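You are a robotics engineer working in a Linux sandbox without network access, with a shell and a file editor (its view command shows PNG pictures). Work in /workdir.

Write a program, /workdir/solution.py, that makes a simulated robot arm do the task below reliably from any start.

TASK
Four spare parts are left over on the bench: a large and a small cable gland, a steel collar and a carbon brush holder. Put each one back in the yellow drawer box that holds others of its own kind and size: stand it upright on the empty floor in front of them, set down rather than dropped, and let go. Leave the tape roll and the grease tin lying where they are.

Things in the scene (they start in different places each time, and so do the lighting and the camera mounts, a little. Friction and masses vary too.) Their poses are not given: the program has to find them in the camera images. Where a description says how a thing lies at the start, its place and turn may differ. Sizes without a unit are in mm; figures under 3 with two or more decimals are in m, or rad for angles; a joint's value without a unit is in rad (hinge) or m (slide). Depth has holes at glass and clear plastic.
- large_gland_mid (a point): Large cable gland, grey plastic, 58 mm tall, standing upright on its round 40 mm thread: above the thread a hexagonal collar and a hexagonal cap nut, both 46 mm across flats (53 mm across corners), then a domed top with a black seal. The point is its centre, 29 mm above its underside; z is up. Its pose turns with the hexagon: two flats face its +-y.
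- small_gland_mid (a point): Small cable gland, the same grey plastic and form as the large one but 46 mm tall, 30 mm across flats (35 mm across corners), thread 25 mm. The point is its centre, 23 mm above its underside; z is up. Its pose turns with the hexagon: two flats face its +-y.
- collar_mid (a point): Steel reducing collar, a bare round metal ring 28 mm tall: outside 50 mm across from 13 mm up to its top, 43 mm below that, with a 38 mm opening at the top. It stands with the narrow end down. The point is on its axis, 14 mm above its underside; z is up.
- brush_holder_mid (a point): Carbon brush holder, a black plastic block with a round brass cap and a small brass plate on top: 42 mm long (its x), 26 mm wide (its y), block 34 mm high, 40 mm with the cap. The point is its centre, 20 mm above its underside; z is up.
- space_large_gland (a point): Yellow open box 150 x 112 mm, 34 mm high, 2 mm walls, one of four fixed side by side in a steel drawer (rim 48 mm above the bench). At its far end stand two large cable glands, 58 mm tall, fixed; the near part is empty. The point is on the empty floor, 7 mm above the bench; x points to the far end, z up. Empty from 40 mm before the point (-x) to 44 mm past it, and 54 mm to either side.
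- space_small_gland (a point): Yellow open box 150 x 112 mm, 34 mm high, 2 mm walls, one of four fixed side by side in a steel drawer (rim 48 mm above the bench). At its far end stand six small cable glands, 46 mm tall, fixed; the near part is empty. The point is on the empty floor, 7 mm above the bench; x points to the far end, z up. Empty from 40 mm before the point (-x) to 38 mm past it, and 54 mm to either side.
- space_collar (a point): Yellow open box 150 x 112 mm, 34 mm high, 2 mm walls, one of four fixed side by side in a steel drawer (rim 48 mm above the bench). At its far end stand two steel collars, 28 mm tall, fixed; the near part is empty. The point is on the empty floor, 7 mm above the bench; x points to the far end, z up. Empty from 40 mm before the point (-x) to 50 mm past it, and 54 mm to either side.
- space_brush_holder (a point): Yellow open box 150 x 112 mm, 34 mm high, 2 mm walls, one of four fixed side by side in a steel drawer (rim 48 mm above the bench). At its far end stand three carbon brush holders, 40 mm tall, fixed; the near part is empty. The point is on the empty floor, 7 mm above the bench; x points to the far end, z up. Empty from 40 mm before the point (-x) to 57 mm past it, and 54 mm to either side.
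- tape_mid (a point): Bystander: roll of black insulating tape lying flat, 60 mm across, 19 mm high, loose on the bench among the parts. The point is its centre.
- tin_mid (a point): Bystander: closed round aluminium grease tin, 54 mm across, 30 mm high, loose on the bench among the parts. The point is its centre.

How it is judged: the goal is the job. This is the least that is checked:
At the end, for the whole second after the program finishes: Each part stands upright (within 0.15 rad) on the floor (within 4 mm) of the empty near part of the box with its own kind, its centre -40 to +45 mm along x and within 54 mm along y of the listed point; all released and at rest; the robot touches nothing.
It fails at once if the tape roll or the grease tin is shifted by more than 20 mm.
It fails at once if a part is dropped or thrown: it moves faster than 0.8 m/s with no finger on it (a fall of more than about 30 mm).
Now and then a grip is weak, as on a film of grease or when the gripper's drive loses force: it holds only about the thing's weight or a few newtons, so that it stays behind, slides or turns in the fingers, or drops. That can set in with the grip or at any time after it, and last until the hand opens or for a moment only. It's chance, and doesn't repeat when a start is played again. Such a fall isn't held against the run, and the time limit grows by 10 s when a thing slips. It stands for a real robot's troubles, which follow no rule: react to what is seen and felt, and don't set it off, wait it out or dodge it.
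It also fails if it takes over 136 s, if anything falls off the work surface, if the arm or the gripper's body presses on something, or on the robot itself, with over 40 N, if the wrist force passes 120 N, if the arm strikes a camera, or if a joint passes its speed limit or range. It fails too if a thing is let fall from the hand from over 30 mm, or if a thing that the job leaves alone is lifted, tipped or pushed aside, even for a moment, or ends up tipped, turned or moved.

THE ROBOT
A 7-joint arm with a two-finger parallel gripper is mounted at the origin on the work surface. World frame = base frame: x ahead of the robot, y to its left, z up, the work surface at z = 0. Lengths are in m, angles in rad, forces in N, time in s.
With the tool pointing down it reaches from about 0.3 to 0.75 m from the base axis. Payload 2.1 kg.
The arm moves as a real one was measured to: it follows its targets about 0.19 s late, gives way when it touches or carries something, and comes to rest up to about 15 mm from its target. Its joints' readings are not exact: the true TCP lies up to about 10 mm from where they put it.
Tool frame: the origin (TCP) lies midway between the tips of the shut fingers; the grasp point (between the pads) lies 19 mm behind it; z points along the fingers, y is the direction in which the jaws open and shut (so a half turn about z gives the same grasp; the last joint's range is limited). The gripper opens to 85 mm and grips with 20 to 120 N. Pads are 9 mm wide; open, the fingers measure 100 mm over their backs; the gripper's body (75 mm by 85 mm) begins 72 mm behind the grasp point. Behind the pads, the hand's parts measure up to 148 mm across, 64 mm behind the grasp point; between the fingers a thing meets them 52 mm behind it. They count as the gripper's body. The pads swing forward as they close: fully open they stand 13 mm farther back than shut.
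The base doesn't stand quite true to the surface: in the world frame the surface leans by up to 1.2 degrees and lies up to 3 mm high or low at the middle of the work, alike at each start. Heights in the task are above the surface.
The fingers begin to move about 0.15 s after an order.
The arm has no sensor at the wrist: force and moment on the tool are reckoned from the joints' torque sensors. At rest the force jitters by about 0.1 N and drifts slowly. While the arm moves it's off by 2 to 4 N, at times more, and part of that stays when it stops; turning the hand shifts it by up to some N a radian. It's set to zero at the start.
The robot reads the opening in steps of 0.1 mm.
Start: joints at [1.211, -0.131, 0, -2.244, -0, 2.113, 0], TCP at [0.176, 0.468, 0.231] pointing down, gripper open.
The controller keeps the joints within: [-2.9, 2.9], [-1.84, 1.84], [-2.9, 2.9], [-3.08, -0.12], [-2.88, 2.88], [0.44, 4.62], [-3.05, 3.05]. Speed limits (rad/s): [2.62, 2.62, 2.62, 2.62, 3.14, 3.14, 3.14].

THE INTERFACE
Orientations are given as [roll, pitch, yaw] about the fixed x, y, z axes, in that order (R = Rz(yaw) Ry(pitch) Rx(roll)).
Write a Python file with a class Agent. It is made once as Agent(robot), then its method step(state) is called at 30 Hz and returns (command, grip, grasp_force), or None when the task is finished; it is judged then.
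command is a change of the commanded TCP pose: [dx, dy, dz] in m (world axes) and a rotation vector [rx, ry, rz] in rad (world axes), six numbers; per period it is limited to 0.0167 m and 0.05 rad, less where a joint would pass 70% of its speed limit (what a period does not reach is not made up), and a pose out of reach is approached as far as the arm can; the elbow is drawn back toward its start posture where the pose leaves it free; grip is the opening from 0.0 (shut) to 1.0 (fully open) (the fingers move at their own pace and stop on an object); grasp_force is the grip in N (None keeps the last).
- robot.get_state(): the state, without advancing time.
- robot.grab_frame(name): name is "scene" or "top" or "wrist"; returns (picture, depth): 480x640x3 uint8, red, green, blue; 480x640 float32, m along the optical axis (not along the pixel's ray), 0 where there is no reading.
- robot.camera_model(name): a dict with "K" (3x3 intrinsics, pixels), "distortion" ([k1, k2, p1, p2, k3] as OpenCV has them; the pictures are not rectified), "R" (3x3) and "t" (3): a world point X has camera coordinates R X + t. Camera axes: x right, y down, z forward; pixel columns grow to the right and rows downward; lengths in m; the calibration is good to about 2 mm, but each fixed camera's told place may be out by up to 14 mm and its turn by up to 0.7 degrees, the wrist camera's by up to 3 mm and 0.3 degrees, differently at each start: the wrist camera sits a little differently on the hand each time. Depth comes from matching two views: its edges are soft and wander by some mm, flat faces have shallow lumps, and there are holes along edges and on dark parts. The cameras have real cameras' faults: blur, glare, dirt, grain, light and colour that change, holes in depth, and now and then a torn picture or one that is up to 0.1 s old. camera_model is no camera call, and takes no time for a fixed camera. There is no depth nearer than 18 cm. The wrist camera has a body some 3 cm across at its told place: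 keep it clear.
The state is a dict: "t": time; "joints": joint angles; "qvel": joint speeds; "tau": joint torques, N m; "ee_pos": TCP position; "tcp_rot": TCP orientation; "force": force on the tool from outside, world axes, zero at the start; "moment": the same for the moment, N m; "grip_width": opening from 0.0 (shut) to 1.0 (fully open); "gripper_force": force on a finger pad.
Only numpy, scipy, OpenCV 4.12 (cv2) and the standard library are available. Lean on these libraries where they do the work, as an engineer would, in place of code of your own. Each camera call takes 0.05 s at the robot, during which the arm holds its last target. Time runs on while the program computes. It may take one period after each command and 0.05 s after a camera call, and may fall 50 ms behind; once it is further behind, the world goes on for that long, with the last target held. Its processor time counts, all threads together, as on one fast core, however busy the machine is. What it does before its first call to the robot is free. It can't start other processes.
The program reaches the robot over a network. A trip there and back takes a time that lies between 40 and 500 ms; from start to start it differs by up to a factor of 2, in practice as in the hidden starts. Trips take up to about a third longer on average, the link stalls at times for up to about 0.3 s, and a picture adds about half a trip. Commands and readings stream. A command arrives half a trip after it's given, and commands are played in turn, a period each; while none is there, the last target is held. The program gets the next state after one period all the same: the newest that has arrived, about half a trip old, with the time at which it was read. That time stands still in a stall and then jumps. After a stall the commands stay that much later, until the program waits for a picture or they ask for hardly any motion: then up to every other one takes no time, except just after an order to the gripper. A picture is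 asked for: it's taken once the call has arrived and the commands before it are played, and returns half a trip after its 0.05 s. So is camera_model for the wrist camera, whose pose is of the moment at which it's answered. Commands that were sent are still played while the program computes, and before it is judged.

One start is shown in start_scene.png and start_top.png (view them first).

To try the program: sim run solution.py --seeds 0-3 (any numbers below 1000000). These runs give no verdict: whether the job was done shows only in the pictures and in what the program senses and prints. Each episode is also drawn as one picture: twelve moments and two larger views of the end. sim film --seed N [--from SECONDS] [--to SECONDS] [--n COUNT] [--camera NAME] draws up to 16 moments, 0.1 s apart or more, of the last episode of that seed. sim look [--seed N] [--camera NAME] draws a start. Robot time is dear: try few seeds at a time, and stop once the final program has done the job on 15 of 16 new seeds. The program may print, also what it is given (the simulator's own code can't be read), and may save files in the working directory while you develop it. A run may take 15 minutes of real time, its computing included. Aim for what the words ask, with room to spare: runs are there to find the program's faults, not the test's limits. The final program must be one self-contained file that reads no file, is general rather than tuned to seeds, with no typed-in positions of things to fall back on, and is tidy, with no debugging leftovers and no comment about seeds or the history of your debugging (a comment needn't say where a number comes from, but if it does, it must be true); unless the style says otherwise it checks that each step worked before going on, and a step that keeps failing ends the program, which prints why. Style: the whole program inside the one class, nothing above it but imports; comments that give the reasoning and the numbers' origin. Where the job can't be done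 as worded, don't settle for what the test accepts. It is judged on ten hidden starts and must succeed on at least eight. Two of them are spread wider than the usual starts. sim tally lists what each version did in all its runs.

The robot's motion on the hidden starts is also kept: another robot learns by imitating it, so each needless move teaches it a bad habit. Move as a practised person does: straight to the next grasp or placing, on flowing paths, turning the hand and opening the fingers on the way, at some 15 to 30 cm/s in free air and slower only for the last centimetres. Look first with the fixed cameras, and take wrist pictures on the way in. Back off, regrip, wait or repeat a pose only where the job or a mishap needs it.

View /workdir/start_scene.png

View /workdir/start_top.png

```bash
cd /workdir; ls -la; sim --help; sim run --help; sim look --help; sim film --help; nproc; python3 -c "import numpy,scipy,cv2;print(numpy.__version__,scipy.__version__,cv2.__version__)"; python3 -c "import matplotlib"
```

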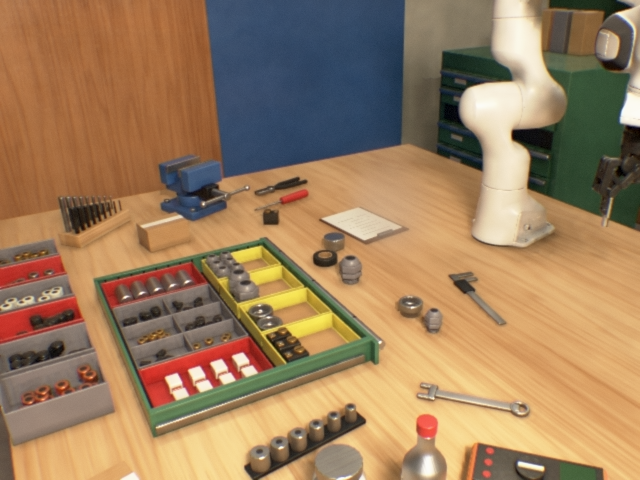

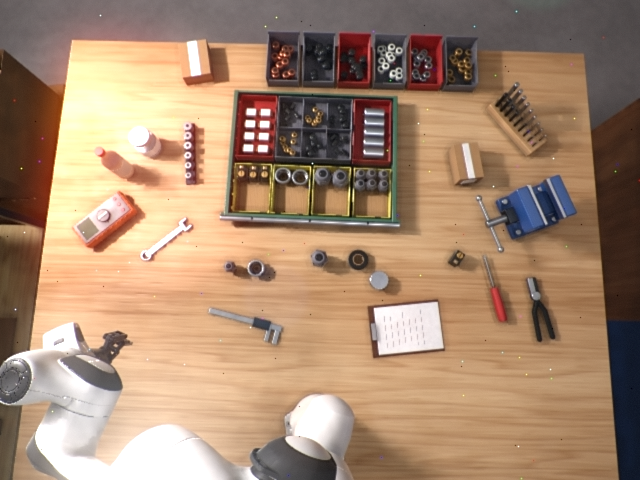

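```text
total 836
drwxr-xr-x  3 agent agent   4096 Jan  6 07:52 .
drwxr-xr-x 23 root  root    4096 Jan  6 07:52 ..
drwxr-xr-x  2 agent agent   4096 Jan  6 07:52 pics
-rw-r--r--  1 agent agent 430493 Jan  1  1970 start_scene.png
-rw-r--r--  1 agent agent 407272 Jan  1  1970 start_top.png
usage: sim [-h] {run,look,film,tally} ...

positional arguments:
  {run,look,film,tally}

options:
  -h, --help            show this help message and exit
usage: sim run [-h] [--seeds SEEDS] [--film] program

positional arguments:
  program

options:
  -h, --help     show this help message and exit
  --seeds SEEDS
  --film
usage: sim look [-h] [--seed SEED] [--camera CAMERA]

options:
  -h, --help       show this help message and exit
  --seed SEED
  --camera CAMERA
usage: sim film [-h] [--seed SEED] [--from START] [--to STOP] [--n N]
                [--camera CAMERA]

options:
  -h, --help       show this help message and exit
  --seed SEED
  --from START
  --to STOP
  --n N
  --camera CAMERA
4
2.3.5 1.16.1 4.12.0
Traceback (most recent call last):
  File "<string>", line 1, in <module>
    import matplotlib
ModuleNotFoundError: No module named 'matplotlib'
```

```bash
cd /workdir; mkdir -p data; cat > dump.py <<'E'
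import numpy as np, pickle, os, glob, time
class Agent:
    def __init__(s, robot):
        s.r=robot
    def step(s, st):
        d={'st':st}
        print(st)
        for n in ('top','scene','wrist'):
            t0=s.r.get_state()['t']
            d[n]=s.r.grab_frame(n); d[n+'_m']=s.r.camera_model(n)
            print(n,t0,s.r.get_state()['t'],d[n+'_m'])
        d['top2']=s.r.grab_frame('top')
        k=len(glob.glob('/workdir/data/d*.pkl'))
        pickle.dump(d,open('/workdir/data/d%02d.pkl'%k,'wb'))
        return None
E
time sim run dump.py --seeds 0-0; ls data pics
```

```text
seed 0: ran (2.14 s)
  peaks (forces smoothed over 0.04 s; joint_speed as a share of its limit): {'wrist_N': 0.03, 'joint_speed': 0.0}
  printed:
    {'t': 0.0, 'joints': array([ 1.21099421e+00, -1.30934583e-01,  1.13934582e-05, -2.24640776e+00,
           -1.82772381e-07,  2.11267716e+00,  1.11476882e-05]), 'qvel': array([-8.88881213e-04,  2.45005273e-04, -3.92926155e-04,  8.57124546e-05,
            3.61317856e-04,  1.14693782e-03,  2.63255315e-04]), 'tau': array([ -0.41302693, -26.87284329,  -0.57543502,  23.41761464,
             0.66946618,   2.45436217,   0.04396803]), 'ee_pos': array([0.1756457 , 0.46693854, 0.22999091]), 'tcp_rot': array([3.14159098e+00, 2.79601569e-03, 1.21099444e+00]), 'force': array([0., 0., 0.]), 'moment': array([-0.00209404, -0.0013545 , -0.00314977]), 'gripper_force': 0.0, 'grip_width': 1.0003747072599531}
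    top 0.0 0.15 {'K': array([[435.7 ,   0.  , 324.36],
           [  0.  , 435.16, 240.75],
           [  0.  ,   0.  ,   1.  ]]), 'distortion': array([-0.05472,  0.05893, -0.00073,  0.0007 , -0.01938]), 'R': array([[-0.01307059, -0.99983893, -0.01229946],
           [-0.99051583,  0.0146293 , -0.13661759],
           [ 0.13677552,  0.01039713, -0.9905475 ]]), 't': array([-2.93528583e-04,  5.01141335e-01,  1.21104473e+00])}
    scene 0.15 0.325 {'K': array([[603.46666667,   0.        , 337.5       ],
           [  0.        , 603.46666667, 254.56666667],
           [  0.        ,   0.        ,   1.        ]]), 'distortion': array([-0.0103,  0.    ,  0.    ,  0.    ,  0.    ]), 'R': array([[-0.8779406 ,  0.47780428,  0.03038719],
           [ 0.19717524,  0.41867671, -0.88647151],
           [-0.43628229, -0.77227772, -0.46178446]]), 't': array([ 0.40955927, -0.05883952,  1.58255422])}
    wrist 0.325 0.6083 {'K': array([[233.87940692,   0.        , 330.19917628],
           [  0.        , 233.44448105, 245.18566722],
           [  0.        ,   0.        ,   1.        ]]), 'distortion': array([0., 0., 0., 0., 0.]), 'R': array([[-9.35781193e-01,  3.52581030e-01,  4.18780786e-04],
           [ 3.41614503e-01,  9.06379848e-01,  2.48545979e-01],
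           [ 8.72530227e-02,  2.32727714e-01, -9.68620009e-01]]), 't': array([ 0.00396742, -0.51502063,  0.28380285])}
1 run
data:
d00.pkl

pics:

real	0m8.324s
user	0m0.035s
sys	0m0.003s
```

```bash
cd /workdir; sed -i 's/^        print(st)//; s/^            print(n.*//' dump.py; sim run dump.py --seeds 1-15 | grep ran; ls pics; cat > v.py <<'E'
import pickle,numpy as np,cv2,glob
D=[pickle.load(open(f,'rb')) for f in sorted(glob.glob('data/d*.pkl'))]
for k in range(0,16,4):
    ims=[cv2.resize(d['top'][0][60:380,130:530,::-1],None,fx=2,fy=2,interpolation=cv2.INTER_CUBIC) for d in D[k:k+4]]
    cv2.imwrite(f'pics/top{k}.png',np.vstack([np.hstack(ims[:2]),np.hstack(ims[2:])]))
d=D[0]
def dv(z,a,b): 
    o=cv2.applyColorMap(np.clip((z-a)/(b-a)*255,0,255).astype('u1'),cv2.COLORMAP_TURBO);o[z==0]=0;return o
cv2.imwrite('pics/all0.png',np.vstack([np.hstack([d[n][0][...,::-1] for n in('top','scene','wrist')]),np.hstack([dv(d['top'][1],1.1,1.35),dv(d['scene'][1],.6,1.8),dv(d['wrist'][1],.2,.6)])]))
E
python3 v.py
```

View /workdir/pics/all0.png

View /workdir/pics/top0.png

View /workdir/pics/top4.png

```text
seed 1: ran (2.12 s)
seed 2: ran (2.08 s)
seed 3: ran (1.87 s)
seed 4: ran (1.87 s)
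seed 5: ran (2.15 s)
seed 6: ran (2.07 s)
seed 7: ran (2.08 s)
seed 8: ran (2.12 s)
seed 9: ran (1.96 s)
seed 10: ran (1.93 s)
seed 11: ran (1.87 s)
seed 12: ran (1.97 s)
seed 13: ran (1.87 s)
seed 14: ran (2.01 s)
seed 15: ran (1.89 s)
```

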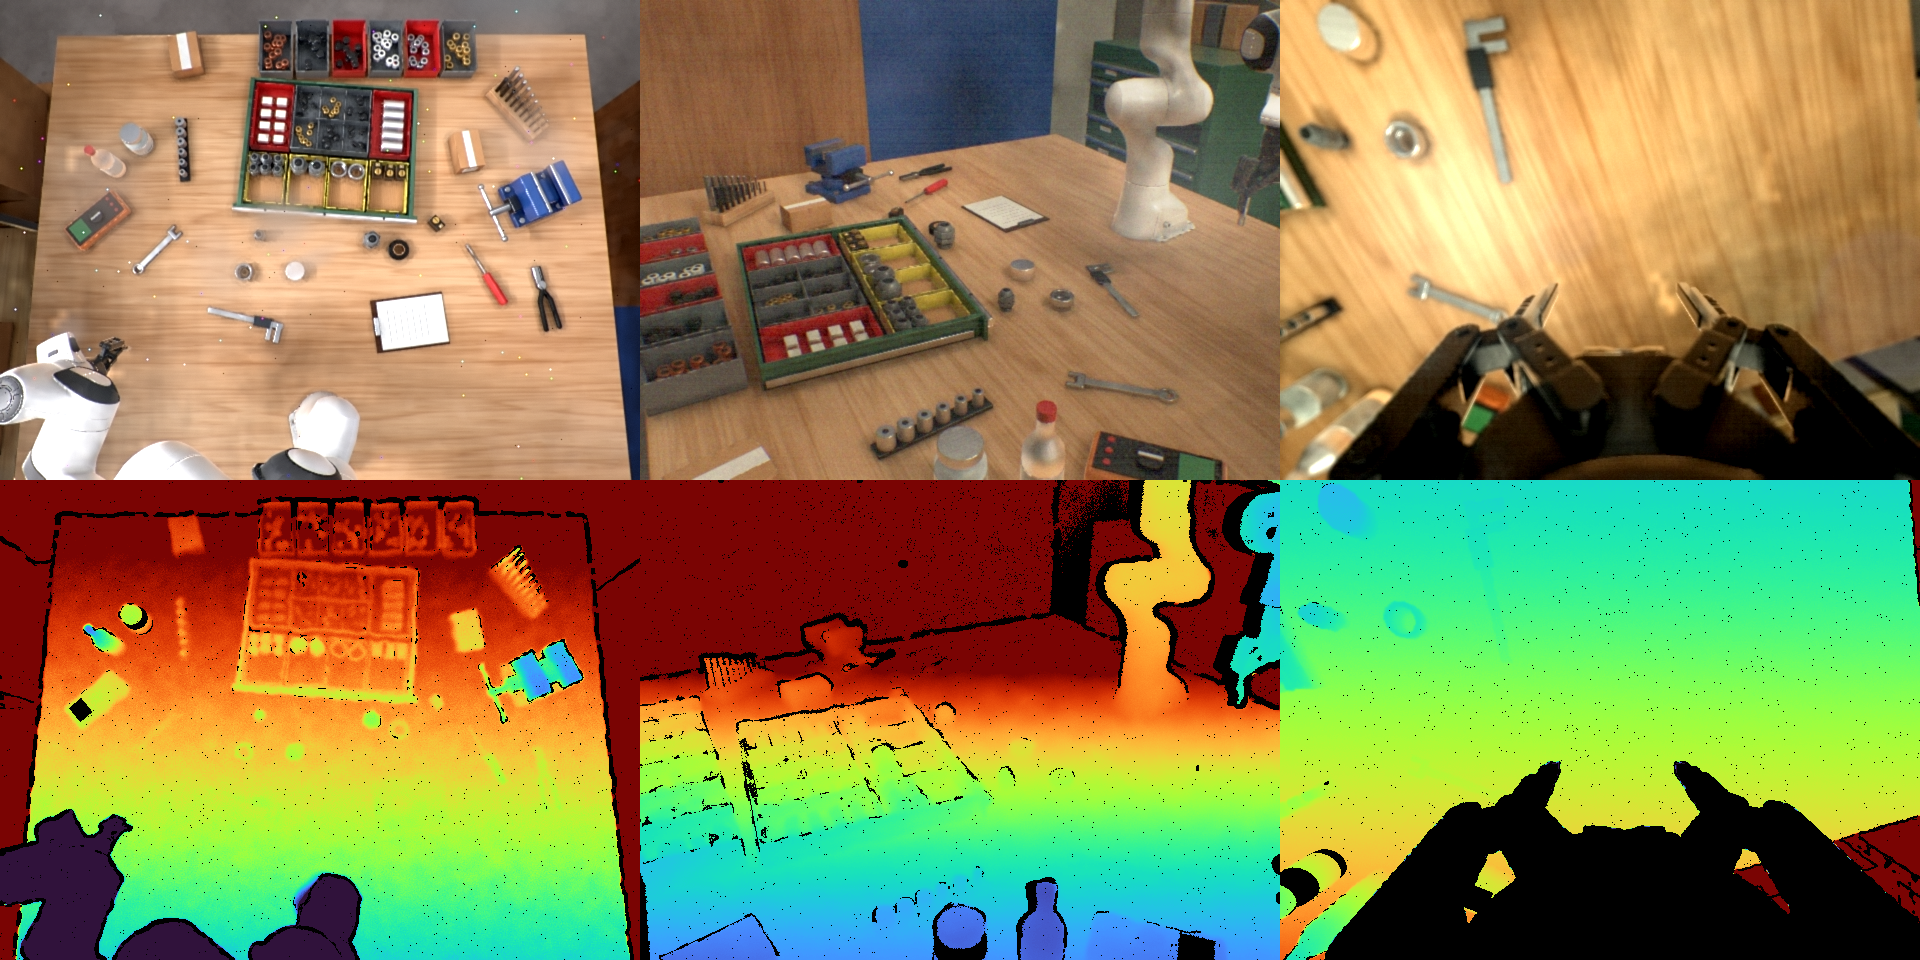

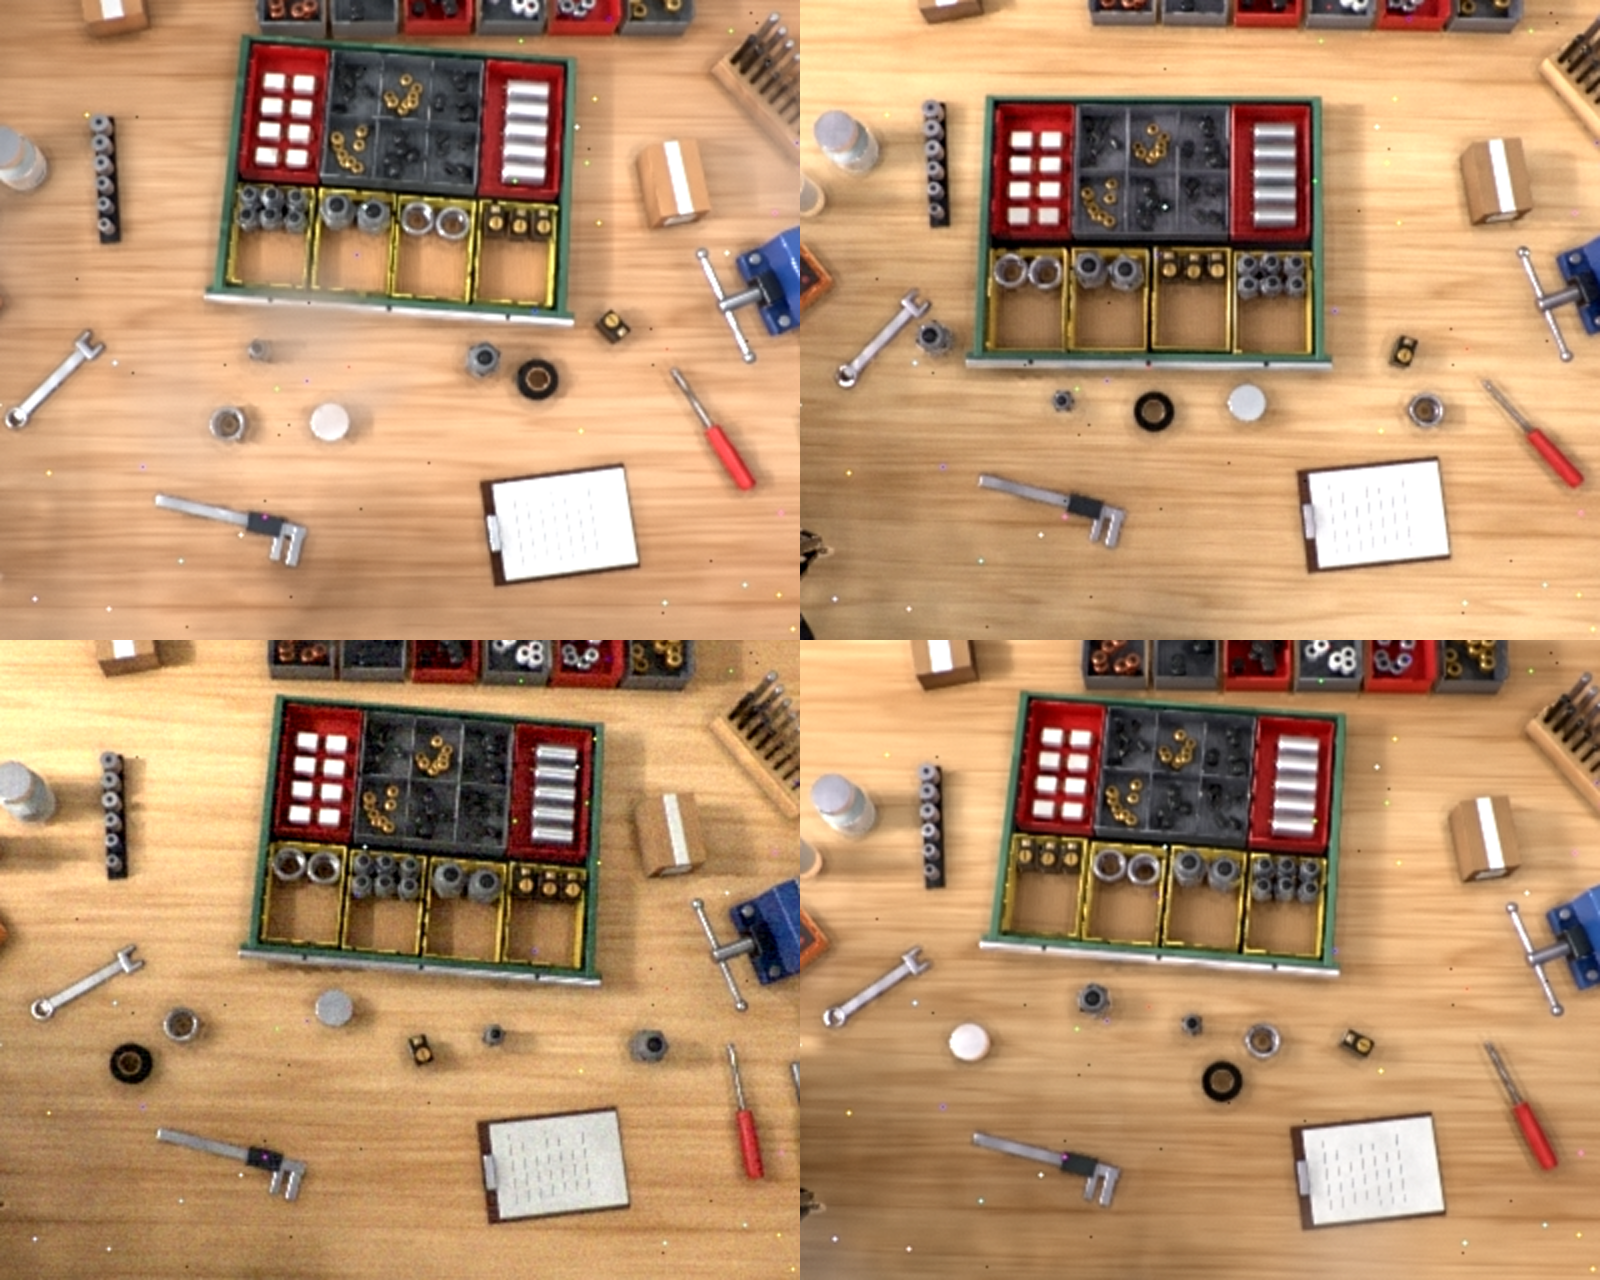

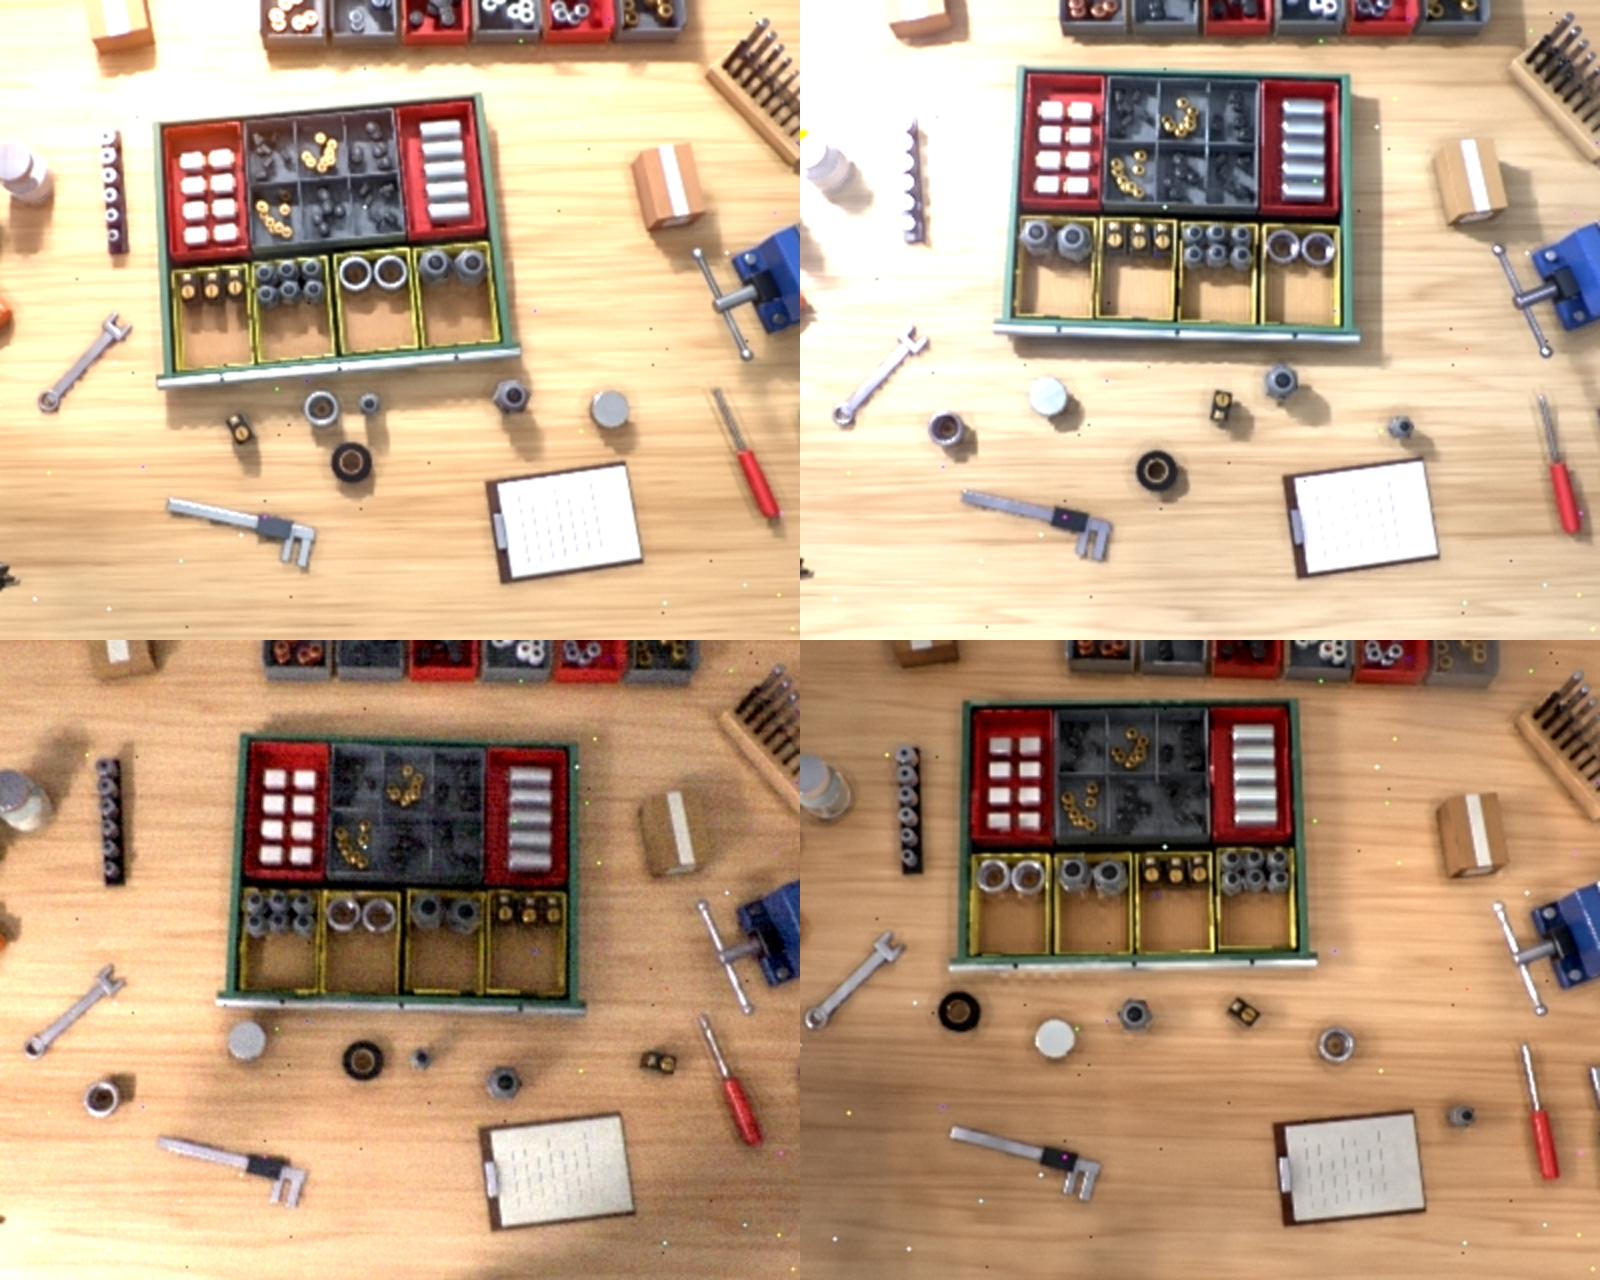

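```bash
cd /workdir; cat > lib.py <<'E'
import pickle,numpy as np,cv2,glob
def load(): return [pickle.load(open(f,'rb')) for f in sorted(glob.glob('data/d*.pkl'))]
def dv(z,a,b): 
    o=cv2.applyColorMap(np.clip((np.nan_to_num(z)-a)/(b-a)*255,0,255).astype('u1'),cv2.COLORMAP_TURBO);o[np.isnan(z)]=0;return o
def cloud(dep,m):
    v,u=np.mgrid[:480,:640].astype('f4')
    n=cv2.undistortPoints(np.stack([u,v],-1).reshape(-1,1,2),m['K'],m['distortion']).reshape(480,640,2)
    P=np.dstack([n,np.ones((480,640))])*dep[...,None]
    P=(P-m['t'])@m['R'];P[dep==0]=np.nan;return P
def plane(P):
    Q=P[::3,::3].reshape(-1,3);Q=Q[(Q[:,0]>.2)&(Q[:,0]<.85)&(abs(Q[:,1])<.55)&(abs(Q[:,2])<.06)]
    A=np.c_[Q[:,:2],np.ones(len(Q))];c=np.array([0,0,np.median(Q[:,2])])
    for th in(.02,.01,.006,.004,.004):
        k=abs(Q[:,2]-A@c)<th;c=np.linalg.lstsq(A[k],Q[k,2],rcond=None)[0]
    return c,np.std((Q[:,2]-A@c)[k])
E
cat > v.py <<'E'
from lib import *
D=load();ims=[]
for d in D:
    P=cloud(d['top'][1],d['top_m']);c,s=plane(P);h=P[...,2]-P[...,:2]@c[:2]-c[2]
    P2=cloud(d['scene'][1],d['scene_m']);c2,s2=plane(P2)
    P3=cloud(d['wrist'][1],d['wrist_m']);c3,s3=plane(P3)
    print(c.round(4),round(s,4),c2.round(4),round(s2,4),c3.round(4),round(s3,4))
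    ims.append(cv2.resize(dv(h[130:330,150:510],-.005,.06),None,fx=2.6,fy=2.6,interpolation=cv2.INTER_NEAREST))
cv2.imwrite('pics/h.png',np.vstack([np.hstack(ims[i:i+2]) for i in (0,2,4)]))
from scipy.spatial.transform import Rotation as Ro
for d in D[:3]:
    m=d['wrist_m'];R=Ro.from_euler('xyz',d['st']['tcp_rot']).as_matrix()
    print(R.T@(-m['R'].T@m['t']-d['st']['ee_pos']),(R.T@m['R'].T).round(4), -d['top_m']['R'].T@d['top_m']['t'], -d['scene_m']['R'].T@d['scene_m']['t'])
E
python3 v.py
```

View /workdir/pics/h.png

View /workdir/pics/top8.png

View /workdir/pics/top12.png

```text
[-0.0123  0.0149  0.0115] 0.0021 [-0.0161  0.016   0.0126] 0.0019 [0.0065 0.0288 0.0005] 0.0009
[-0.0095  0.0069  0.0116] 0.0021 [ 0.0033  0.003  -0.0005] 0.002 [ 0.0052  0.0297 -0.0013] 0.0009
[-0.0047  0.0148  0.0086] 0.0021 [-0.0056  0.0153 -0.0126] 0.002 [ 0.0002  0.0301 -0.0014] 0.0009
[-0.012   0.014  -0.0042] 0.0021 [-0.0137  0.0103  0.0168] 0.002 [ 0.0038  0.0304 -0.0034] 0.0009
[-0.0075  0.0247 -0.0036] 0.0021 [ 0.0132  0.0088 -0.0176] 0.0022 [ 0.004   0.0298 -0.0003] 0.0009
[-0.009   0.0132 -0.0017] 0.0021 [-0.014   0.0035  0.0178] 0.0019 [ 0.002   0.0292 -0.0021] 0.0009
[-0.0065  0.0031  0.0005] 0.0021 [-0.0044  0.0094  0.0046] 0.0019 [0.0043 0.0301 0.0013] 0.0009
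[-0.0078  0.0132  0.0002] 0.0021 [0.0013 0.0024 0.0001] 0.002 [ 0.0005  0.0308 -0.0014] 0.0009
[ 0.0002  0.0127 -0.    ] 0.0021 [-0.0014  0.0132  0.002 ] 0.0021 [ 0.0025  0.0327 -0.0013] 0.0009
[-0.0074  0.0111  0.0055] 0.0021 [-0.0055  0.0165 -0.0092] 0.0019 [0.0004 0.0268 0.0029] 0.0009
[-0.0079  0.0205 -0.0013] 0.0022 [-0.0046  0.013  -0.0039] 0.0019 [ 0.0046  0.0284 -0.0014] 0.0009
[-0.0138  0.0124  0.0081] 0.0021 [-0.0072  0.0041  0.0079] 0.0021 [-0.0013  0.0315 -0.0018] 0.0009
[-0.0026  0.0192 -0.0023] 0.0021 [-0.0021  0.0073 -0.0056] 0.0019 [0.0048 0.0291 0.0017] 0.0009
[0.0012 0.0155 0.0042] 0.0021 [-0.0043  0.0062  0.0038] 0.002 [-0.0011  0.0276  0.0021] 0.0009
[-0.0069  0.0109  0.0015] 0.0021 [-0.0031  0.0179 -0.0114] 0.002 [0.004  0.0276 0.0024] 0.0009
[-0.0159  0.0182  0.0141] 0.0021 [ 0.0069  0.016  -0.0192] 0.0022 [ 0.0059  0.0329 -0.0003] 0.0009
[-0.07104591  0.00436705 -0.17271288] [[ 5.000e-04  9.679e-01  2.513e-01]
 [-1.000e+00  6.000e-04 -3.000e-04]
 [-4.000e-04 -2.513e-01  9.679e-01]] [ 0.33074332 -0.02021622  1.26805845] [1.06161078 1.05111694 0.66619403]
[-0.07104685  0.00436425 -0.17271632] [[ 5.000e-04  9.679e-01  2.512e-01]
 [-1.000e+00  6.000e-04 -3.000e-04]
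 [-4.000e-04 -2.512e-01  9.679e-01]] [ 0.33420793 -0.01017262  1.29633515] [1.07994843 1.0503592  0.64566209]
[-0.07104978  0.00436271 -0.17271738] [[ 5.000e-04  9.679e-01  2.512e-01]
 [-1.000e+00  6.000e-04 -3.000e-04]
 [-4.000e-04 -2.512e-01  9.679e-01]] [0.32212004 0.00611479 1.29746931] [1.07810145 1.06401666 0.6440119 ]
```

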